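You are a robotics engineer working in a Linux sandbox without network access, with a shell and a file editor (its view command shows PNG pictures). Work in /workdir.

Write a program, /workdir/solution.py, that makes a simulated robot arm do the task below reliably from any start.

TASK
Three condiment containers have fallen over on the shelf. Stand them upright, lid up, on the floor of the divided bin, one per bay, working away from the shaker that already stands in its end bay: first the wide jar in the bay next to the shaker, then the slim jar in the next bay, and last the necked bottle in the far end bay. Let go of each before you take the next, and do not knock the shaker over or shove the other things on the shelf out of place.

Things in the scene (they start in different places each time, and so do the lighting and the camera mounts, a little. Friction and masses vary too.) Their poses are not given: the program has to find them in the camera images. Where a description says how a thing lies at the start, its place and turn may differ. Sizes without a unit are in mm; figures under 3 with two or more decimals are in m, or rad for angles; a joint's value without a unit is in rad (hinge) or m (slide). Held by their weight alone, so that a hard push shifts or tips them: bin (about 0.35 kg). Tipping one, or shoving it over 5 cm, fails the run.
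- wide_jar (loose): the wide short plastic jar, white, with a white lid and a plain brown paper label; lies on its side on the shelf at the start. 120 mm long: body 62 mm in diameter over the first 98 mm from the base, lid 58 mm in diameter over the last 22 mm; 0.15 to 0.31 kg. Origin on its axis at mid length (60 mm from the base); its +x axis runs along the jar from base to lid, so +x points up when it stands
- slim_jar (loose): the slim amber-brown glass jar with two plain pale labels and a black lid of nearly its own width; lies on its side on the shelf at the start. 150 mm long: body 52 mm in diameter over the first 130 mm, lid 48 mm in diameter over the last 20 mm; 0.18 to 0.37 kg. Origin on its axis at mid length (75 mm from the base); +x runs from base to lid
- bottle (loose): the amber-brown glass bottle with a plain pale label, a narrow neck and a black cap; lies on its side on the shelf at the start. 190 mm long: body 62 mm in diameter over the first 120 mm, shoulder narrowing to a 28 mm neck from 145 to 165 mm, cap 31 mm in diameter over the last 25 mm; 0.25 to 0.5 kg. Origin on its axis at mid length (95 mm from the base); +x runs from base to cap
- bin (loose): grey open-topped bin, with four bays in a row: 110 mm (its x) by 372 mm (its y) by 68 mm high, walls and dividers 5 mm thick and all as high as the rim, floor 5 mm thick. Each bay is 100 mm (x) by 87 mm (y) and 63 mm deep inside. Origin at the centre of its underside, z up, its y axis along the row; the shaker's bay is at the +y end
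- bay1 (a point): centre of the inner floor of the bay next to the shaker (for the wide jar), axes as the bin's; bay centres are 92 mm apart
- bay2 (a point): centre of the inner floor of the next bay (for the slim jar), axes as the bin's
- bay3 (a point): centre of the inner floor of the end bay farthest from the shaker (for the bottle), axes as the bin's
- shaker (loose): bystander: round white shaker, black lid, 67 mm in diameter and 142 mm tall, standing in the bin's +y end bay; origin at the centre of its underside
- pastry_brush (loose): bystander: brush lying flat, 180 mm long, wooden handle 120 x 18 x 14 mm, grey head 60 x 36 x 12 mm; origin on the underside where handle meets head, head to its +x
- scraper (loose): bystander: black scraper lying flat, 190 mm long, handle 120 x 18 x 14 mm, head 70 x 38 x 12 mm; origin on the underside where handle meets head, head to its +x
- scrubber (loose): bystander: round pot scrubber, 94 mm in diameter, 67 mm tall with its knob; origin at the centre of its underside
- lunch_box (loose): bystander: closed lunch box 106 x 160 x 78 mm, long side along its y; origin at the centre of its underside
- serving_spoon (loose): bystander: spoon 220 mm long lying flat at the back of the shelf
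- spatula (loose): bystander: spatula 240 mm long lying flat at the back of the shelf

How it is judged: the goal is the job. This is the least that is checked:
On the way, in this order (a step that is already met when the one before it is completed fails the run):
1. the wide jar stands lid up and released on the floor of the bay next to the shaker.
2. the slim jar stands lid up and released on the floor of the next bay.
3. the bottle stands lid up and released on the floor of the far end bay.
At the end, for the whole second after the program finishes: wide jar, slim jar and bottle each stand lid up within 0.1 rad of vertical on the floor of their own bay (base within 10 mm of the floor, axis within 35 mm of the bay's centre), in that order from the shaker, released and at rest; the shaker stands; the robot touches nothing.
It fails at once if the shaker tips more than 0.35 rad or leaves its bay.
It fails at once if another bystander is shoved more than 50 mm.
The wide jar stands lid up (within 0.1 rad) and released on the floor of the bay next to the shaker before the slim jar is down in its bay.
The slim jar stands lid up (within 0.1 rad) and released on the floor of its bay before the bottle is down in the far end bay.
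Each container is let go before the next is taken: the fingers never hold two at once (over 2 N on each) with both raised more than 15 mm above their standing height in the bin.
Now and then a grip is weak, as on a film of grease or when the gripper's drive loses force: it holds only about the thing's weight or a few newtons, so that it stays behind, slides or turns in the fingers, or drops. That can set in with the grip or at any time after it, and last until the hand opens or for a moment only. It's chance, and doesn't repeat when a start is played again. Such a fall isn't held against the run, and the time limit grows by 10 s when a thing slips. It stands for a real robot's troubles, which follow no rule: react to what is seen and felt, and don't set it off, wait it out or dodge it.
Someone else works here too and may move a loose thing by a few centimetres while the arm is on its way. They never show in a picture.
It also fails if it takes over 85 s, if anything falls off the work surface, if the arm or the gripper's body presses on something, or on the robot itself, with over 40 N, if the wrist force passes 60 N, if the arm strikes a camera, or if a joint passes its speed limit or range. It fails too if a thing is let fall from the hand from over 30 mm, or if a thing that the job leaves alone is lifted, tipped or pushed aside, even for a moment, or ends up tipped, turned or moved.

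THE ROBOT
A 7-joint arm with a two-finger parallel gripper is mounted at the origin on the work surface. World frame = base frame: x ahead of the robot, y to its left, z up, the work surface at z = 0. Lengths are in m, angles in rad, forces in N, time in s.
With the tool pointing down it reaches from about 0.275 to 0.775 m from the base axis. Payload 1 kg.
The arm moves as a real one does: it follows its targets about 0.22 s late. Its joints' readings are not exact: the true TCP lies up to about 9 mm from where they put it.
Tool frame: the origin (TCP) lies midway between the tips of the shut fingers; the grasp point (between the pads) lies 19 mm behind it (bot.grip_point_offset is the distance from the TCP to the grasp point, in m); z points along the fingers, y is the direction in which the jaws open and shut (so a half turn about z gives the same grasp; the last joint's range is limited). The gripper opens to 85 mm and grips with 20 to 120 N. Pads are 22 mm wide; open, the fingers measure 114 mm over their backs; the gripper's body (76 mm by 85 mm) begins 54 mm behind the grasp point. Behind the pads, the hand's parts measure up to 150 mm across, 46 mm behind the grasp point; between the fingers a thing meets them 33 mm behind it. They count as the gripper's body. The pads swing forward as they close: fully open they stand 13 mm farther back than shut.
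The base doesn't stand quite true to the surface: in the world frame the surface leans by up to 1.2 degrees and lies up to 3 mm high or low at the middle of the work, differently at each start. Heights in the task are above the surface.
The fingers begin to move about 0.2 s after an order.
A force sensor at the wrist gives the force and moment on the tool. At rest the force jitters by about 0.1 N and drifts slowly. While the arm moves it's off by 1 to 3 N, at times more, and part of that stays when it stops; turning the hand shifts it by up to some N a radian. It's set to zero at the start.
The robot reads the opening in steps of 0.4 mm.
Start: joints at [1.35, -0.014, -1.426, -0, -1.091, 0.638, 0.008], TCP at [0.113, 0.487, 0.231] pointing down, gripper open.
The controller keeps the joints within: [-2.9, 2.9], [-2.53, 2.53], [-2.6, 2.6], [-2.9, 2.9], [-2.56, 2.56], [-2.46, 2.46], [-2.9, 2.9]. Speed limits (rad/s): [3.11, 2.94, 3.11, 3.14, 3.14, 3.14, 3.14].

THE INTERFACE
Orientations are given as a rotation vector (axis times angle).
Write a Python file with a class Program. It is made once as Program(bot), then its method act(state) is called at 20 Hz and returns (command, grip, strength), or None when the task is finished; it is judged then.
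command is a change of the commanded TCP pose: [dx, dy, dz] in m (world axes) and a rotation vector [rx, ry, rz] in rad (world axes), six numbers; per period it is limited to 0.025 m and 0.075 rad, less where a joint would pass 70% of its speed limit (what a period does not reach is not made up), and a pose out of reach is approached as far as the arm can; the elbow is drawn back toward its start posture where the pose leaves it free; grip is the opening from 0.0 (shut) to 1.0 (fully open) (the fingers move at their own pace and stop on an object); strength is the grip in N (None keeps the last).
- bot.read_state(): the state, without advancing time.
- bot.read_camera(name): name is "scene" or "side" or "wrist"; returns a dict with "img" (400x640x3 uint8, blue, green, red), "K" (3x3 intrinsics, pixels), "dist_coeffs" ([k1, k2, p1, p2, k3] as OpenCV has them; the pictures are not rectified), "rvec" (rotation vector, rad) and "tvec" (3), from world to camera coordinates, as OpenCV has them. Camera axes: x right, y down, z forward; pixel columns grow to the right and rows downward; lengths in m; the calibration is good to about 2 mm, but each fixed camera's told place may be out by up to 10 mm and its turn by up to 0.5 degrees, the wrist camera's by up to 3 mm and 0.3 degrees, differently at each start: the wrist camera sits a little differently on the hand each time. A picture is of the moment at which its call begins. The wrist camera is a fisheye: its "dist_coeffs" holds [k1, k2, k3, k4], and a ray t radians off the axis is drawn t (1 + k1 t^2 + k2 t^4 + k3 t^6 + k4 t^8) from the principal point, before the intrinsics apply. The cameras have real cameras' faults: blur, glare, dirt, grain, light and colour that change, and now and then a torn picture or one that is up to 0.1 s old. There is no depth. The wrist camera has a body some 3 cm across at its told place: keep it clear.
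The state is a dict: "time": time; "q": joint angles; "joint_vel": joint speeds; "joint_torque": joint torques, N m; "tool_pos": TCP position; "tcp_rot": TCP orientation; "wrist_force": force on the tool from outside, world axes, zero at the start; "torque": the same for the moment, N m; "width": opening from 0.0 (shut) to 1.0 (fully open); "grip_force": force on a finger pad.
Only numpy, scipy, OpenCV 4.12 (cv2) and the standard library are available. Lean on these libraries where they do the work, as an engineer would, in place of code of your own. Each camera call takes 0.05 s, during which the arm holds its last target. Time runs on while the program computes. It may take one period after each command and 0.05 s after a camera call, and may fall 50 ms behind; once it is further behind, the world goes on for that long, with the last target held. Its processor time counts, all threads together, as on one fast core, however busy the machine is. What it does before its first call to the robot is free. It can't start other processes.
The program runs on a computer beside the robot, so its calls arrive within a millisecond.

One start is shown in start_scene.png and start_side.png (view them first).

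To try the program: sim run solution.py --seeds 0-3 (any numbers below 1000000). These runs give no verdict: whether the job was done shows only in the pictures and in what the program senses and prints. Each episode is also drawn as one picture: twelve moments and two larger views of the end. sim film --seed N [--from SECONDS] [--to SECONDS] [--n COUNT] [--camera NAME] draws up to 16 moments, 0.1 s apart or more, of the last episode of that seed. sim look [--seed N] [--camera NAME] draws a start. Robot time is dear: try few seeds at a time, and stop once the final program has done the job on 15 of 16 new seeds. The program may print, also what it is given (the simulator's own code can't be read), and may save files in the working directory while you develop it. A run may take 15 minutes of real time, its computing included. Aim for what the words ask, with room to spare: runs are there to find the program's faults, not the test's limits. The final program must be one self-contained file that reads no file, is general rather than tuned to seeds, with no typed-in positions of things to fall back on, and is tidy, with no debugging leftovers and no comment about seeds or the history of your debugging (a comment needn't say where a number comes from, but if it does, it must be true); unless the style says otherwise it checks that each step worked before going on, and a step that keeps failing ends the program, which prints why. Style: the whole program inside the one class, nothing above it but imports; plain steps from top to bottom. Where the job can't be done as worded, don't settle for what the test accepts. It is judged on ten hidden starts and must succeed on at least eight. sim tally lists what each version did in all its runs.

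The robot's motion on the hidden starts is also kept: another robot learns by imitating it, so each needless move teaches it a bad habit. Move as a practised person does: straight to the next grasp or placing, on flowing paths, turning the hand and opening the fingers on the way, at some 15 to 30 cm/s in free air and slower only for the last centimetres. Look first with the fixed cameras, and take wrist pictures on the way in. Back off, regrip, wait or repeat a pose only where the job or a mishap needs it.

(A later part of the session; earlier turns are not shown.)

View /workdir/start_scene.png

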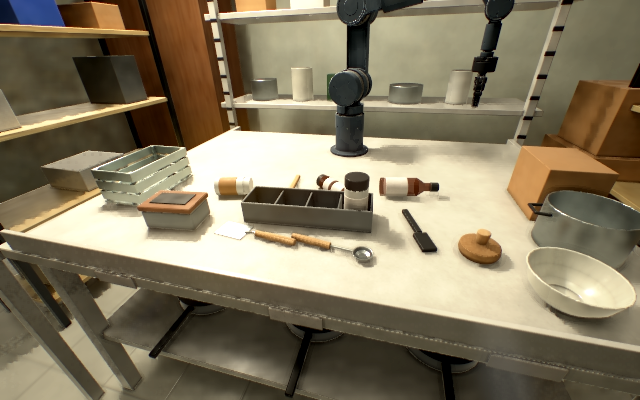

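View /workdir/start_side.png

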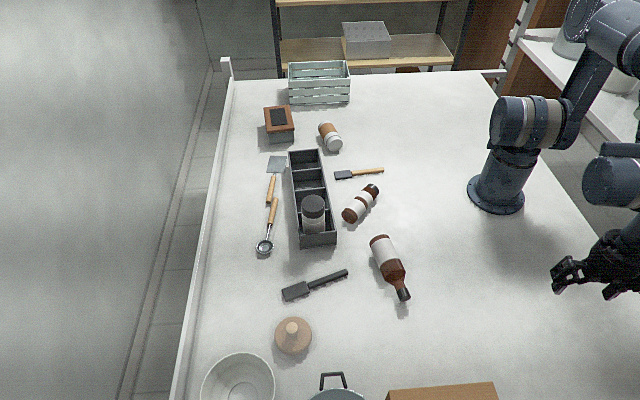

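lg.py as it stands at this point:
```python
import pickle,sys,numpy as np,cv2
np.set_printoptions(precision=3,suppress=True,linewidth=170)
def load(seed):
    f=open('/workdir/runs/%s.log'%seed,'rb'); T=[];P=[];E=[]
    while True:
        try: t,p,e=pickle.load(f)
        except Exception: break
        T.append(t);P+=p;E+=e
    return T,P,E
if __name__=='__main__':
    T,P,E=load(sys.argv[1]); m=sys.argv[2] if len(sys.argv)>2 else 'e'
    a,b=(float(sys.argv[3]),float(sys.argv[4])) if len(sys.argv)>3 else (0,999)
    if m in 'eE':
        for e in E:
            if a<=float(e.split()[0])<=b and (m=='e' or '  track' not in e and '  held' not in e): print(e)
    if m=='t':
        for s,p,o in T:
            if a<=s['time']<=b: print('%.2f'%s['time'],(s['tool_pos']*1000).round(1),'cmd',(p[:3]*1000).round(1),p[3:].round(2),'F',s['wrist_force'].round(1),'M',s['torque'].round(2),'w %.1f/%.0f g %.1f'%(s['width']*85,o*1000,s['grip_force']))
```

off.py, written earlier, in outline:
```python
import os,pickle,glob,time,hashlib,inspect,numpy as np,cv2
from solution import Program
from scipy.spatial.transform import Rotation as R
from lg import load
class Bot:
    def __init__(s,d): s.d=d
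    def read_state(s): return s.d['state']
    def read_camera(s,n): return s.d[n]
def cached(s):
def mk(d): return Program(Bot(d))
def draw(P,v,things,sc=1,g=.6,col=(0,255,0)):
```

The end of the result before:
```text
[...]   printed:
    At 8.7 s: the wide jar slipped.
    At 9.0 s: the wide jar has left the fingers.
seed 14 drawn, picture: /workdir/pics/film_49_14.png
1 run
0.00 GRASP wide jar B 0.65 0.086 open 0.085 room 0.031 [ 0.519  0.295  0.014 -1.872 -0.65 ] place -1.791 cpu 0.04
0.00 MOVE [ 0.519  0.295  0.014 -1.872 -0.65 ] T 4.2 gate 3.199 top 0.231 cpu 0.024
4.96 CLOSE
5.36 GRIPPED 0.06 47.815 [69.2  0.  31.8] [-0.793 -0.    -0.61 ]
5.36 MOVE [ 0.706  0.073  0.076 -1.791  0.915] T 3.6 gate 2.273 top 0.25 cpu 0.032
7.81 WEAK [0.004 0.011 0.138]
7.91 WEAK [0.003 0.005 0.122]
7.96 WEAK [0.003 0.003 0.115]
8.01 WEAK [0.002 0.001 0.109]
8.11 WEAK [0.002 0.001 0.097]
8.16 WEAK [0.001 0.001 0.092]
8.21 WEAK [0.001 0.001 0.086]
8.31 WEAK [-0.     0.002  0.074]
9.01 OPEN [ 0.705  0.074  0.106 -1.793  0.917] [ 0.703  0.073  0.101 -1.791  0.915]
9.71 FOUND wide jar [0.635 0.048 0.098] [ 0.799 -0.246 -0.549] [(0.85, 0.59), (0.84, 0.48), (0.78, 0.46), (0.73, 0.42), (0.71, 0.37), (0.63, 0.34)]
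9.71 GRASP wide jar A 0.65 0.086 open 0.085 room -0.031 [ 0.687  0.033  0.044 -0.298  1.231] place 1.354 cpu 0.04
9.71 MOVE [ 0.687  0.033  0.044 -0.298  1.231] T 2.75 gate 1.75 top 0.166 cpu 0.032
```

```bash
cd /workdir && export OMP_NUM_THREADS=1 OPENBLAS_NUM_THREADS=1 && python lg.py 14 e 7.5 14; python lg.py 14 t 7.8 9.8; python off.py 14 8.6 13.6
```

View /workdir/m.png

```text
7.61   held line side [0.58, 0.75] miss [-0.3  1.6 -1.3] [ 0.003  0.003 -0.001] bin [703.4  10.7   1.9] -0.084 ms 32
7.81   held 1
7.81 WEAK [0.004 0.011 0.138]
7.91 WEAK [0.003 0.005 0.122]
7.96 WEAK [0.003 0.003 0.115]
8.01   held line scene [0.79, 0.75] miss [ 0.2  0.4 -0.4] [ 0.002 -0.003  0.   ] bin [703.4  10.6   2. ] -0.081 ms 36
8.01 WEAK [0.002 0.001 0.109]
8.11 WEAK [0.002 0.001 0.097]
8.16 WEAK [0.001 0.001 0.092]
8.21   held line side [0.63, 0.29, 0.09] miss [84.5 -9.7  0.4] [-0.001  0.002 -0.   ] bin [703.4  10.6   2. ] -0.082 ms 56
8.21 WEAK [0.001 0.001 0.086]
8.31 WEAK [-0.     0.002  0.074]
9.01 OPEN [ 0.705  0.074  0.106 -1.793  0.917] [ 0.703  0.073  0.101 -1.791  0.915]
9.06   track again lunch box [ 6.796e+02 -3.620e+02 -4.000e-01] [ 679.9 -364.9   -0.7]
9.06   track again slim jar [ 523.4 -307.2   26.6] [ 522.7 -312.8   25.5]
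9.06   track again bottle [521.5 -32.3  30.8] [520.6 -38.2  29.1]
9.71 FOUND wide jar [0.635 0.048 0.098] [ 0.799 -0.246 -0.549] [(0.85, 0.59), (0.84, 0.48), (0.78, 0.46), (0.73, 0.42), (0.71, 0.37), (0.63, 0.34)]
9.71 GRASP wide jar A 0.65 0.086 open 0.085 room -0.031 [ 0.687  0.033  0.044 -0.298  1.231] place 1.354 cpu 0.04
9.71 MOVE [ 0.687  0.033  0.044 -0.298  1.231] T 2.75 gate 1.75 top 0.166 cpu 0.032
9.71   track wide jar n 2 share 0.427 score 1.042 [635.4  58.7  93. ] [ 0.827 -0.124 -0.548] -> [635.4  58.7  93. ] ms 68
9.71   track bin n 1 share 0.481 score 0.674 [694.1   8.6  -7. ] [-0.042  0.999  0.005] -> [694.1   8.6  -7. ] ms 24
10.78   track wide jar n 3 share 0.546 score 1.187 [631.3  46.8  96.6] [ 0.838  0.034 -0.545] -> [631.3  46.8  96.6] ms 72
10.78   track bin n 1 share 0.561 score 0.824 [681.7   5.5  -5.6] [-0.126  0.992  0.002] -> [681.7   5.5  -5.6] ms 20
10.93   track wide jar n 3 share 0.544 score 1.044 [629.8  41.2  98.6] [ 0.835  0.093 -0.542] -> [631.3  46.8  96.6] ms 56
10.93   track bin n 1 share 0.574 score 0.858 [678.8   4.4  -4.7] [-0.149  0.989  0.003] -> [681.7   5.5  -5.6] ms 12
11.07   track wide jar n 1 share 0.621 score 1.089 [627.1  27.8 102.1] [ 0.81   0.237 -0.536] -> [629.8  41.2  98.6] ms 16
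11.07   track bin n 1 share 0.519 score 0.767 [677.5   4.3  -4.8] [-0.156  0.988  0.004] -> [678.8   4.4  -4.7] ms 20
11.32   track wide jar n 1 share 0.747 score 1.358 [626.2  37.8  98.5] [ 0.835  0.125 -0.536] -> [626.2  37.8  98.5] ms 20
11.32   track bin n 1 share 0.763 score 1.076 [671.   -1.4  -0.9] [-0.121  0.993  0.004] -> [677.5   4.3  -4.8] ms 24
11.47   track wide jar n 1 share 0.692 score 1.308 [626.3  39.3  97.7] [ 0.837  0.105 -0.537] -> [626.2  37.8  98.5] ms 12
11.47   track bin n 1 share 0.783 score 0.897 [668.8  -4.7   2.1] [-0.115  0.993  0.004] -> [671.   -1.4  -0.9] ms 19
11.62   track wide jar n 1 share 0.705 score 1.381 [626.1  39.4  97.9] [ 0.837  0.106 -0.537] -> [626.1  39.4  97.9] ms 12
11.62   track bin n 1 share 0.567 score 0.727 [665.   -5.5   2.6] [-0.093  0.996  0.006] -> [668.8  -4.7   2.1] ms 16
11.88   track wide jar n 1 share 0.642 score 1.314 [625.5  39.9  97.9] [ 0.836  0.114 -0.536] -> [626.1  39.4  97.9] ms 16
11.88   track bin n 1 share 0.617 score 0.969 [669.   -5.1   2.9] [-0.107  0.994  0.003] -> [668.8  -4.7   2.1] ms 20
12.12   track wide jar n 1 share 0.659 score 1.402 [624.8  40.7  97.8] [ 0.837  0.116 -0.536] -> [625.5  39.9  97.9] ms 16
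12.12   track bin n 1 share 0.538 score 0.76 [655.4   3.7  -6.2] [-0.096  0.995  0.002] -> [665.   -5.5   2.6] ms 24
12.38   track wide jar n 3 share 0.569 score 1.353 [621.1  43.5  97. ] [ 0.833  0.141 -0.536] -> [624.8  40.7  97.8] ms 64
12.38   track bin n 1 share 0.54 score 0.737 [655.3   3.7  -6.2] [-0.091  0.996 -0.001] -> [655.3   3.7  -6.2] ms 20
12.62   track wide jar n 3 share 0.495 score 1.289 [618.4  44.8  94.8] [ 0.832  0.145 -0.536] -> [621.1  43.5  97. ] ms 56
12.62   track bin n 1 share 0.484 score 0.78 [654.2   3.4  -6. ] [-0.094  0.996 -0.006] -> [655.4   3.7  -6.2] ms 24
12.88   track wide jar n 1 share 0.645 score 1.343 [620.4  41.7  96.8] [ 0.832  0.15  -0.534] -> [621.1  43.5  97. ] ms 8
12.88   track bottle n 1 share 0.633 score 0.95 [508.6 -34.2  29.6] [0.353 0.935 0.   ] -> [508.6 -34.2  29.6] ms 16
13.12   track wide jar n 1 share 0.71 score 1.375 [623.1  40.1  98.7] [ 0.837  0.117 -0.534] -> [620.4  41.7  96.8] ms 12
13.12   track bin n 1 share 0.496 score 0.721 [653.4   3.9  -6. ] [-0.111  0.994 -0.01 ] -> [654.2   3.4  -6. ] ms 20
13.38   track wide jar n 1 share 0.746 score 1.251 [624.5  40.   98.2] [ 0.842  0.106 -0.529] -> [623.1  40.1  98.7] ms 20
13.38   track bin n 1 share 0.469 score 0.753 [658.1   2.4  -3.3] [-0.12   0.993 -0.019] -> [654.2   3.4  -6. ] ms 32
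7.81 [707.7  88.4 218. ] cmd [703.7  73.6 167.6] [-1.79  0.92] F [ 0.5  2.2 -1.8] M [-0.86  0.15  0.02] w 59.6/0 g 49.0
7.91 [706.8  80.3 202.2] cmd [703.4  73.3 162.9] [-1.79  0.92] F [-0.5  1.  -2. ] M [-0.95  0.18  0.02] w 59.6/0 g 49.0
7.96 [706.1  77.8 195.7] cmd [703.3  73.1 158.3] [-1.79  0.92] F [ 1.2  1.9 -2.3] M [-0.89  0.22  0.02] w 59.6/0 g 49.0
8.01 [705.6  75.8 189.8] cmd [703.3  73.1 149.3] [-1.79  0.92] F [ 1.   3.2 -0.1] M [-0.88  0.17  0.02] w 59.6/0 g 49.0
8.11 [704.9  74.5 178.2] cmd [703.3  73.1 144.8] [-1.79  0.92] F [0.9 1.6 0.8] M [-0.56  0.11  0.02] w 62.6/0 g 0.0
8.16 [704.3  74.6 172.7] cmd [703.3  73.1 140.3] [-1.79  0.92] F [1.9 2.7 0.9] M [-0.52  0.12  0.02] w 62.6/0 g 0.0
8.21 [703.7  74.7 166.9] cmd [703.3  73.1 131.3] [-1.79  0.92] F [0.9 2.6 0.5] M [-0.52  0.11  0.02] w 62.6/0 g 0.0
8.31 [702.9  74.8 155.1] cmd [703.3  73.1 126.8] [-1.79  0.92] F [0.7 0.9 1.1] M [-0.54  0.11  0.03] w 62.6/0 g 0.0
8.36 [702.9  74.6 149.8] cmd [703.3  73.1 122.3] [-1.79  0.92] F [0.7 1.7 1.3] M [-0.53  0.11  0.04] w 62.6/0 g 0.0
8.41 [703.1  74.3 144.8] cmd [703.3  73.1 117.8] [-1.79  0.92] F [-0.1  0.9  1. ] M [-0.54  0.11  0.03] w 62.6/0 g 0.0
8.46 [703.3  74.2 139.6] cmd [703.3  73.1 113.5] [-1.79  0.92] F [-0.4  1.6  1.2] M [-0.54  0.09  0.03] w 62.6/0 g 0.0
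8.51 [703.3  73.9 134.6] cmd [703.3  73.1 109.2] [-1.79  0.92] F [1.2 1.4 0.7] M [-0.54  0.12  0.04] w 62.6/0 g 0.0
8.56 [703.3  73.9 129.5] cmd [703.3  73.1 105.2] [-1.79  0.92] F [ 1.4  0.9 -0.2] M [-0.55  0.11  0.03] w 62.6/0 g 0.0
8.61 [703.3  73.8 124.6] cmd [703.3  73.1 101.4] [-1.79  0.92] F [ 0.1  1.6 -0.1] M [-0.54  0.11  0.03] w 57.0/0 g 0.0
8.66 [703.3  73.6 120. ] cmd [703.3  73.1 101.4] [-1.79  0.92] F [0.9 1.4 0.5] M [-0.54  0.1   0.03] w 49.4/0 g 0.0
8.71 [703.   74.2 116.4] cmd [703.3  73.1 101.4] [-1.79  0.92] F [-4.7  6.3 20.8] M [1.83 0.62 0.26] w 42.2/0 g 0.0
8.76 [703.8  74.2 113.4] cmd [703.3  73.1 101.4] [-1.79  0.92] F [2.2 1.3 5.1] M [-0.07  0.04 -0.14] w 34.7/0 g 0.0
8.81 [704.4  73.8 110.2] cmd [703.3  73.1 101.4] [-1.79  0.92] F [3.9 1.4 9.4] M [ 0.48  0.01 -0.33] w 27.2/0 g 0.0
9.01 [705.2  73.7 105.5] cmd [703.3  73.1 101.4] [-1.79  0.92] F [6.2 1.7 9.4] M [ 0.48 -0.36 -0.6 ] w 0.0/84 g 0.0
9.06 [705.6  73.4 105. ] cmd [703.3  73.1 101.4] [-1.79  0.92] F [ 6.2  2.1 10.3] M [ 0.55 -0.39 -0.65] w -0.0/84 g 0.0
9.21 [705.5  73.5 104.3] cmd [703.3  73.1 101.4] [-1.79  0.92] F [3.5 1.3 9.7] M [ 0.41 -0.1  -0.29] w -0.0/84 g 0.0
9.26 [706.   73.5 104.5] cmd [703.3  73.1 101.4] [-1.79  0.92] F [ 8.1  1.2 15.5] M [ 1.1  -0.44 -0.75] w 5.7/84 g 0.0
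9.31 [706.1  73.5 104.5] cmd [703.3  73.1 101.4] [-1.79  0.92] F [ 5.9  1.6 13.1] M [ 0.83 -0.28 -0.59] w 13.2/84 g 0.0
9.36 [706.1  73.5 104.5] cmd [703.3  73.1 101.4] [-1.79  0.92] F [ 5.   1.4 10.2] M [ 0.57 -0.17 -0.47] w 20.7/84 g 0.0
9.41 [706.2  73.5 104.4] cmd [703.3  73.1 101.4] [-1.79  0.92] F [ 5.4  1.9 10.1] M [ 0.57 -0.16 -0.51] w 28.3/84 g 0.0
9.46 [706.3  73.4 104.4] cmd [703.3  73.1 101.4] [-1.79  0.92] F [ 5.7  2.  10.5] M [ 0.61 -0.13 -0.55] w 35.5/84 g 0.0
9.51 [706.4  73.4 104.1] cmd [703.3  73.1 101.4] [-1.79  0.92] F [ 5.7  2.1 10.7] M [ 0.62 -0.1  -0.55] w 43.0/84 g 0.0
9.56 [706.4  73.4 103.9] cmd [703.3  73.1 101.4] [-1.79  0.92] F [5.3 2.1 7.9] M [ 0.35 -0.1  -0.53] w 50.5/84 g 0.0
9.61 [706.3  73.4 103.6] cmd [703.3  73.1 101.4] [-1.79  0.92] F [3.  2.3 5.1] M [ 0.02 -0.02 -0.35] w 57.7/84 g 0.0
9.66 [706.1  73.5 103.3] cmd [703.3  73.1 101.4] [-1.79  0.92] F [4.7 2.2 6.6] M [ 0.17 -0.06 -0.43] w 64.9/84 g 0.0
9.71 [706.   73.5 103. ] cmd [703.  73. 102.] [-1.79  0.92] F [3.9 2.4 5.9] M [ 0.09 -0.02 -0.39] w 72.0/84 g 0.0
```

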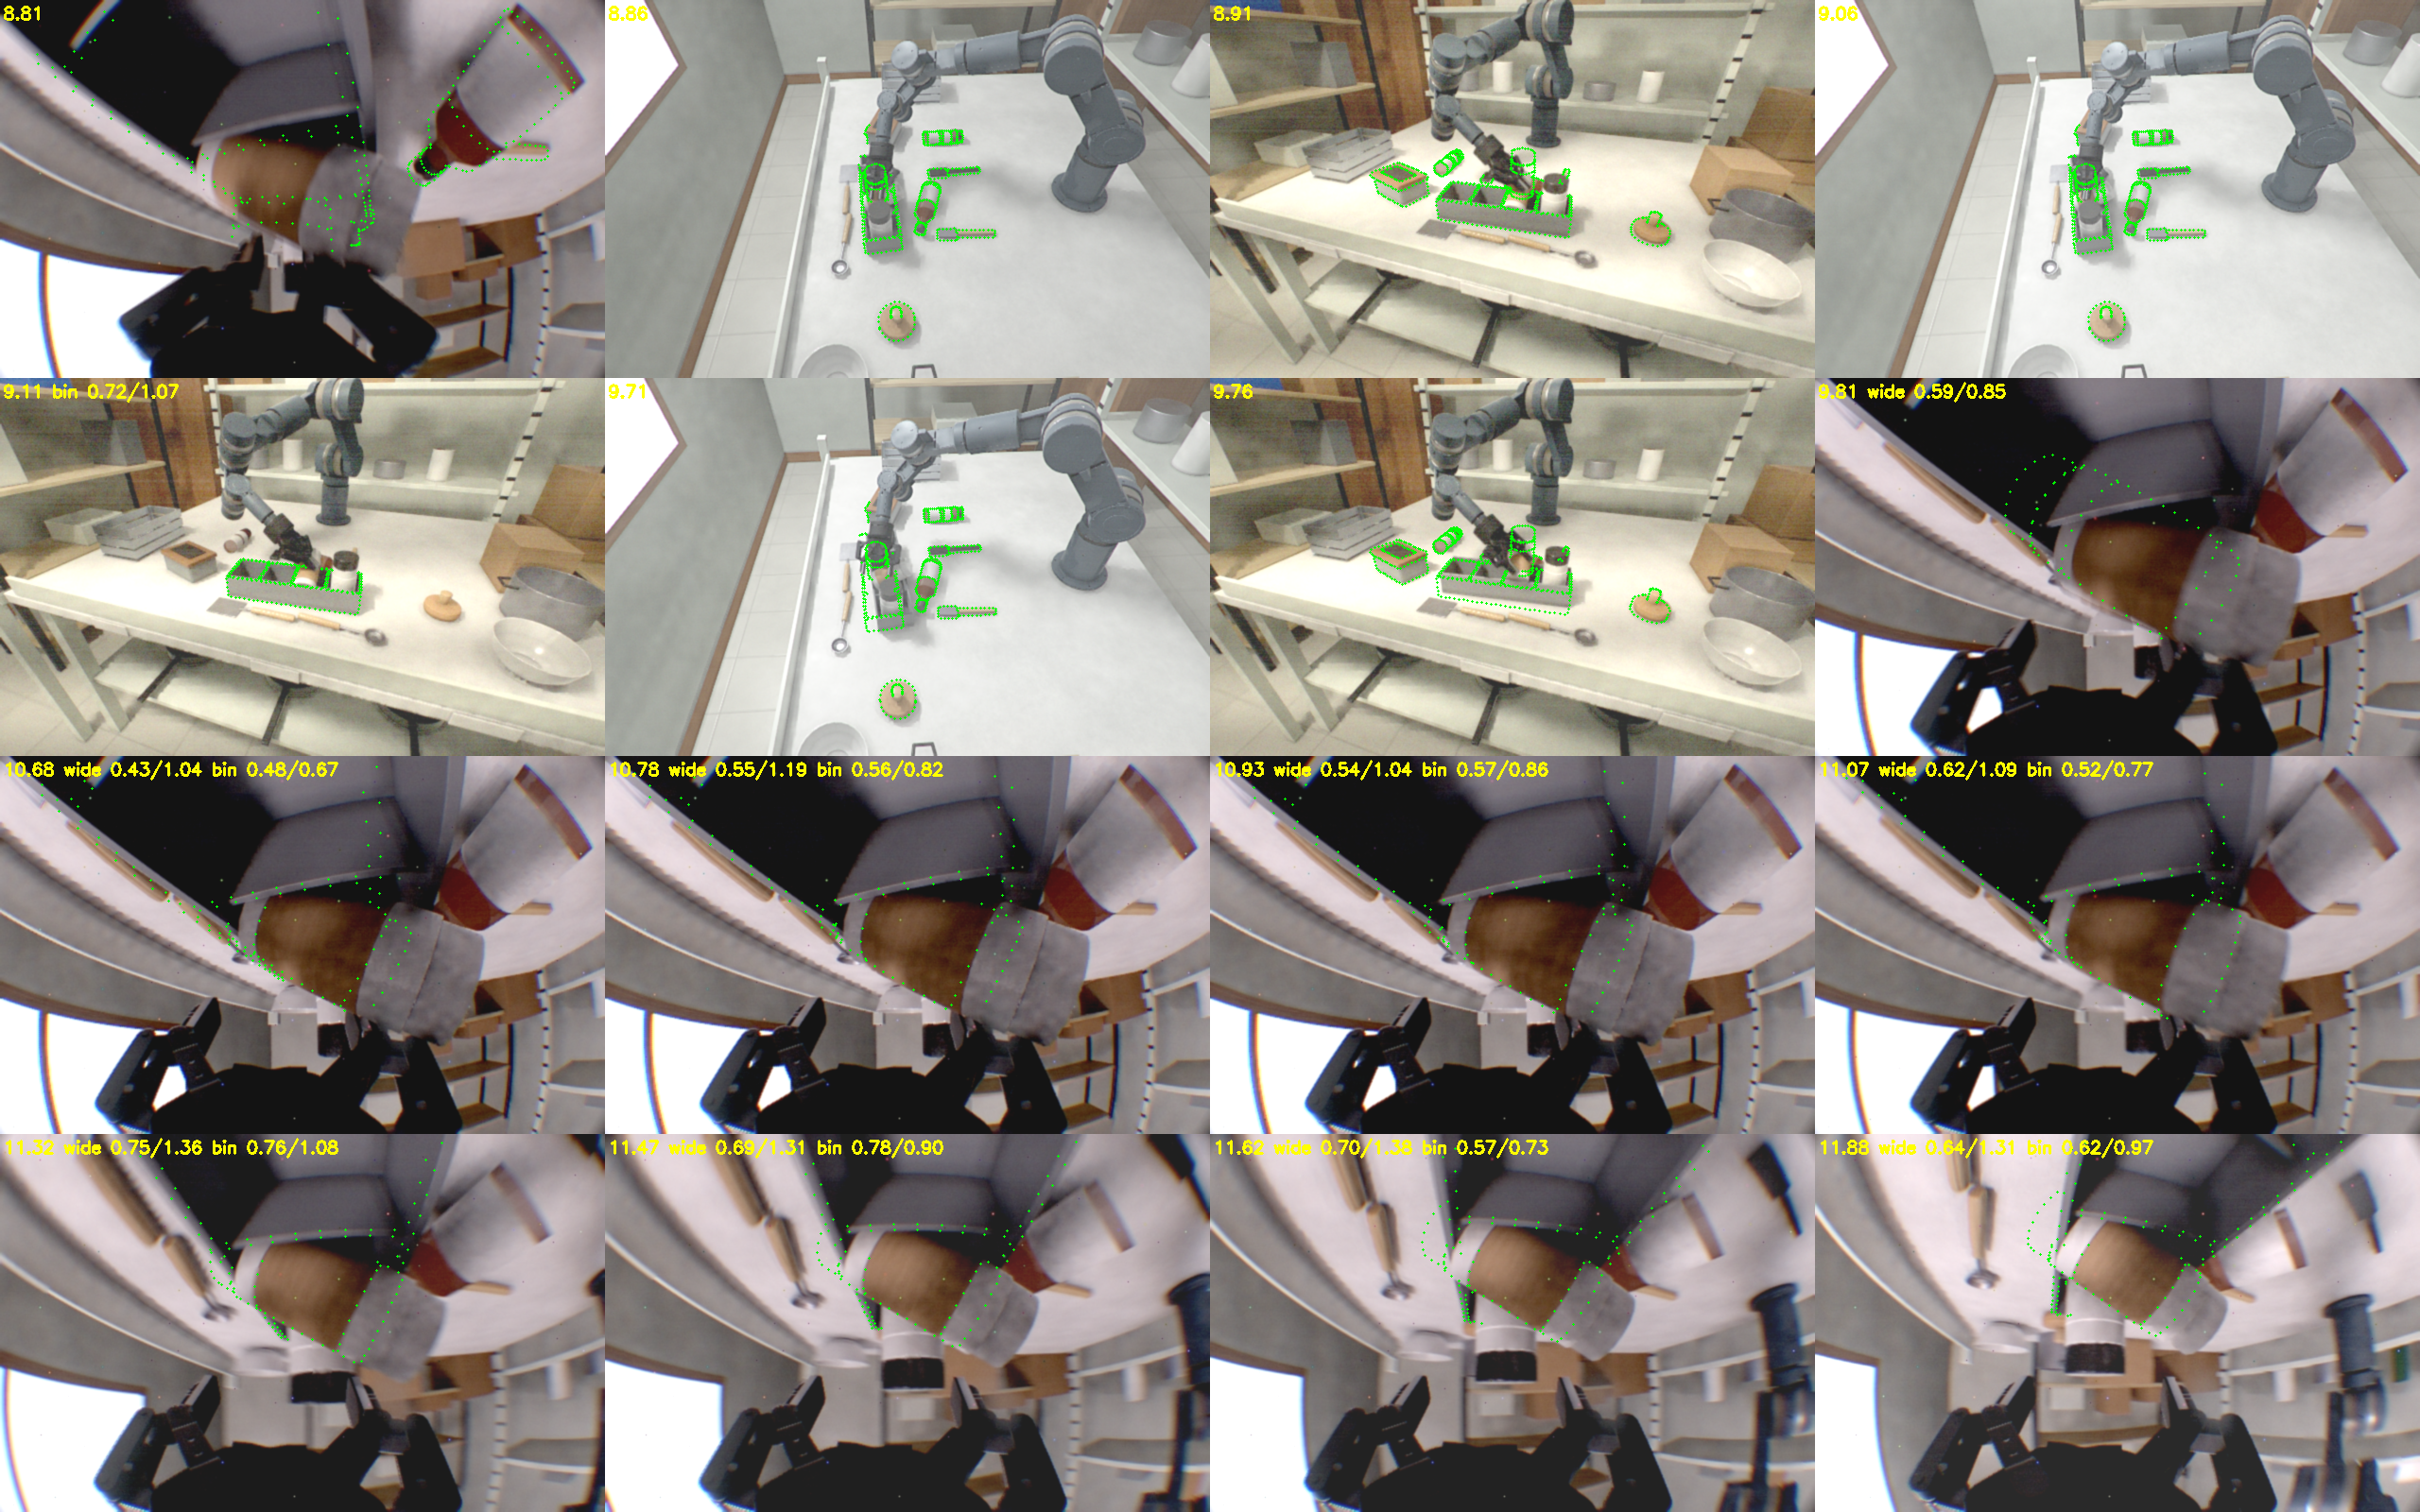

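```bash
cd /workdir && export OMP_NUM_THREADS=1 OPENBLAS_NUM_THREADS=1 && cat > stand.py <<'E'
from off import *
import sys
for sd in sys.argv[1:]:
    T,pics,E=load(sd); P=mk({'state':T[0][0]})
    S=[e for e in E if 'STAND' in e][:3]
    for k,(t,e) in enumerate(zip(P.containers,S)):
        t1=float(e.split()[0]); out=[]
        for when in (t1,999):
            ps=[p for p in pics if p['cam']!='wrist' and p['state']['time']<when+.01][-2:]
            vs=[replay(P,p) for p in ps]; p0=t.pos.copy(); sp=(.008,.008,.004,.1,.1,.001); o=[]
            for d in ((0,0,0),(0,0,-.03),(0,-.092,0)):
                t.pos=p0+d; t.rot=np.eye(3); sh,n=P.fit(t,vs,P.others(t),sp)
                lk=[P.match(t,v,P.centre(t)[None],t.rot[None],128)[0] for v in vs]
                o.append('%.2f(%d) %.2f %.2f'%(sh,n,*lk))
            t.pos=p0; out.append(' / '.join(o))
        print(sd,t.name[:4],'  ||  '.join(out))
E
python stand.py 3 4 6 7 8 9 10 11 12
```

```text
3 wide 0.62(81) 0.12 0.16 / 0.47(45) 0.03 -0.22 / 0.21(57) -0.12 0.03  ||  0.50(114) 0.13 0.39 / 0.42(70) 0.06 -0.19 / 0.35(79) -0.17 -0.04
3 slim 0.62(133) 0.22 0.20 / 0.25(66) -0.13 -0.16 / 0.29(52) 0.03 0.19  ||  0.74(157) 0.20 0.38 / 0.18(108) -0.19 -0.27 / 0.22(67) 0.16 0.17
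3 bott 0.62(138) 0.40 0.44 / 0.28(122) 0.14 0.16 / 0.29(39) 0.10 0.21  ||  0.68(161) 0.36 0.50 / 0.36(134) 0.14 0.05 / 0.28(181) 0.13 0.02
4 wide 0.54(79) 0.08 0.24 / 0.51(44) 0.04 -0.19 / 0.41(47) -0.24 -0.05  ||  0.53(114) 0.08 0.32 / 0.43(80) 0.05 -0.23 / 0.31(60) -0.31 0.03
4 slim 0.61(135) 0.25 0.05 / 0.29(76) 0.05 -0.11 / 0.32(53) -0.08 -0.13  ||  0.68(157) 0.26 0.24 / 0.27(109) -0.17 -0.23 / 0.30(97) 0.05 0.05
4 bott 0.56(146) 0.29 0.26 / 0.40(128) 0.18 0.06 / 0.24(42) 0.06 0.31  ||  0.57(163) 0.26 0.32 / 0.31(138) 0.00 0.11 / 0.22(146) 0.13 -0.14
6 wide 0.66(59) 0.20 0.16 / 0.49(42) 0.11 -0.02 / 0.34(47) -0.27 0.02  ||  0.55(111) 0.23 0.24 / 0.52(81) 0.13 -0.05 / 0.22(65) -0.19 0.06
6 slim 0.67(135) 0.22 0.19 / 0.24(72) 0.05 -0.11 / 0.25(61) 0.07 0.16  ||  0.78(158) 0.31 0.26 / 0.31(108) 0.09 -0.13 / 0.24(55) 0.23 0.25
6 bott 0.64(145) 0.43 0.37 / 0.38(128) 0.22 0.26 / 0.05(44) -0.16 0.23  ||  0.76(162) 0.49 0.34 / 0.42(138) 0.23 0.21 / 0.16(192) -0.29 -0.24
7 wide 0.59(62) 0.08 0.23 / 0.52(43) 0.10 -0.16 / 0.09(49) -0.25 -0.09  ||  0.51(125) 0.07 0.29 / 0.35(87) 0.11 -0.18 / 0.37(121) -0.26 -0.08
7 slim 0.64(133) 0.17 0.45 / 0.33(77) 0.04 0.06 / 0.19(55) 0.06 0.14  ||  0.74(166) 0.18 0.55 / 0.31(111) -0.04 -0.09 / 0.18(56) 0.19 0.37
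7 bott 0.65(138) 0.38 0.55 / 0.37(132) 0.31 0.18 / 0.17(47) -0.15 0.32  ||  0.74(161) 0.38 0.60 / 0.35(132) 0.20 0.11 / 0.23(172) -0.10 0.16
8 wide 0.62(67) 0.02 0.26 / 0.41(42) 0.07 -0.28 / 0.21(48) -0.15 -0.13  ||  0.49(121) 0.03 0.44 / 0.50(84) 0.04 -0.22 / 0.38(65) -0.19 0.00
8 slim 0.66(131) 0.29 0.26 / 0.22(79) 0.12 -0.07 / 0.16(56) 0.16 0.13  ||  0.71(162) 0.28 0.33 / 0.30(110) 0.07 -0.18 / 0.15(48) 0.26 -0.08
8 bott 0.56(147) 0.35 0.32 / 0.33(132) 0.23 0.21 / 0.00(51) -0.02 0.44  ||  0.66(165) 0.40 0.24 / 0.29(137) 0.23 0.12 / 0.09(197) -0.25 -0.20
9 wide 0.52(68) 0.10 0.38 / 0.45(39) 0.07 -0.21 / 0.26(45) -0.13 0.06  ||  0.47(119) 0.09 0.47 / 0.54(80) 0.06 -0.16 / 0.33(94) -0.21 0.10
9 slim 0.54(136) 0.26 0.35 / 0.23(76) 0.00 -0.22 / 0.35(32) 0.03 0.06  ||  0.64(163) 0.30 0.49 / 0.24(118) 0.05 -0.19 / 0.33(95) 0.23 0.25
9 bott 0.54(144) 0.37 0.50 / 0.33(127) 0.17 0.13 / 0.30(29) 0.04 0.29  ||  0.62(159) 0.40 0.55 / 0.43(139) 0.20 0.17 / 0.29(152) 0.05 -0.01
10 wide 0.52(71) 0.10 0.28 / 0.38(38) 0.08 -0.03 / 0.27(46) -0.19 0.06  ||  0.47(120) 0.06 0.36 / 0.47(76) 0.05 -0.05 / 0.33(108) -0.21 -0.03
10 slim 0.64(128) 0.28 0.20 / 0.25(71) 0.06 -0.19 / 0.14(70) -0.05 -0.06  ||  0.75(165) 0.26 0.41 / 0.27(109) 0.00 -0.06 / 0.24(39) 0.14 0.30
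10 bott 0.60(142) 0.39 0.45 / 0.37(134) 0.23 0.24 / 0.12(51) 0.02 0.35  ||  0.72(164) 0.35 0.48 / 0.40(138) 0.15 0.16 / 0.21(178) 0.02 0.09
11 wide 0.63(79) 0.07 0.35 / 0.52(49) 0.05 -0.14 / 0.22(65) -0.30 -0.00  ||  0.57(114) 0.10 0.41 / 0.44(79) 0.07 -0.13 / 0.37(98) -0.20 0.11
11 slim 0.62(134) 0.24 0.18 / 0.23(82) 0.00 -0.12 / 0.15(47) 0.04 0.04  ||  0.77(163) 0.29 0.21 / 0.37(115) 0.13 -0.11 / 0.16(119) 0.16 -0.02
11 bott 0.58(141) 0.29 0.37 / 0.23(125) 0.12 0.22 / 0.17(79) -0.22 0.34  ||  0.68(162) 0.51 0.36 / 0.35(136) 0.29 0.20 / 0.19(148) -0.25 0.13
12 wide 0.49(77) -0.02 0.25 / 0.51(40) 0.07 -0.09 / 0.16(42) -0.17 0.07  ||  0.49(120) -0.03 0.30 / 0.40(76) 0.03 -0.09 / 0.21(100) -0.20 -0.06
12 slim 0.62(141) 0.06 0.32 / 0.26(77) 0.05 -0.14 / 0.15(57) -0.10 -0.08  ||  0.63(168) 0.11 0.39 / 0.33(114) 0.06 -0.09 / 0.26(132) 0.02 0.06
12 bott 0.59(142) 0.25 0.35 / 0.24(137) -0.05 0.13 / 0.24(145) -0.12 -0.05  ||  0.57(167) 0.28 0.40 / 0.32(153) 0.05 0.12 / 0.19(197) -0.25 0.10
```

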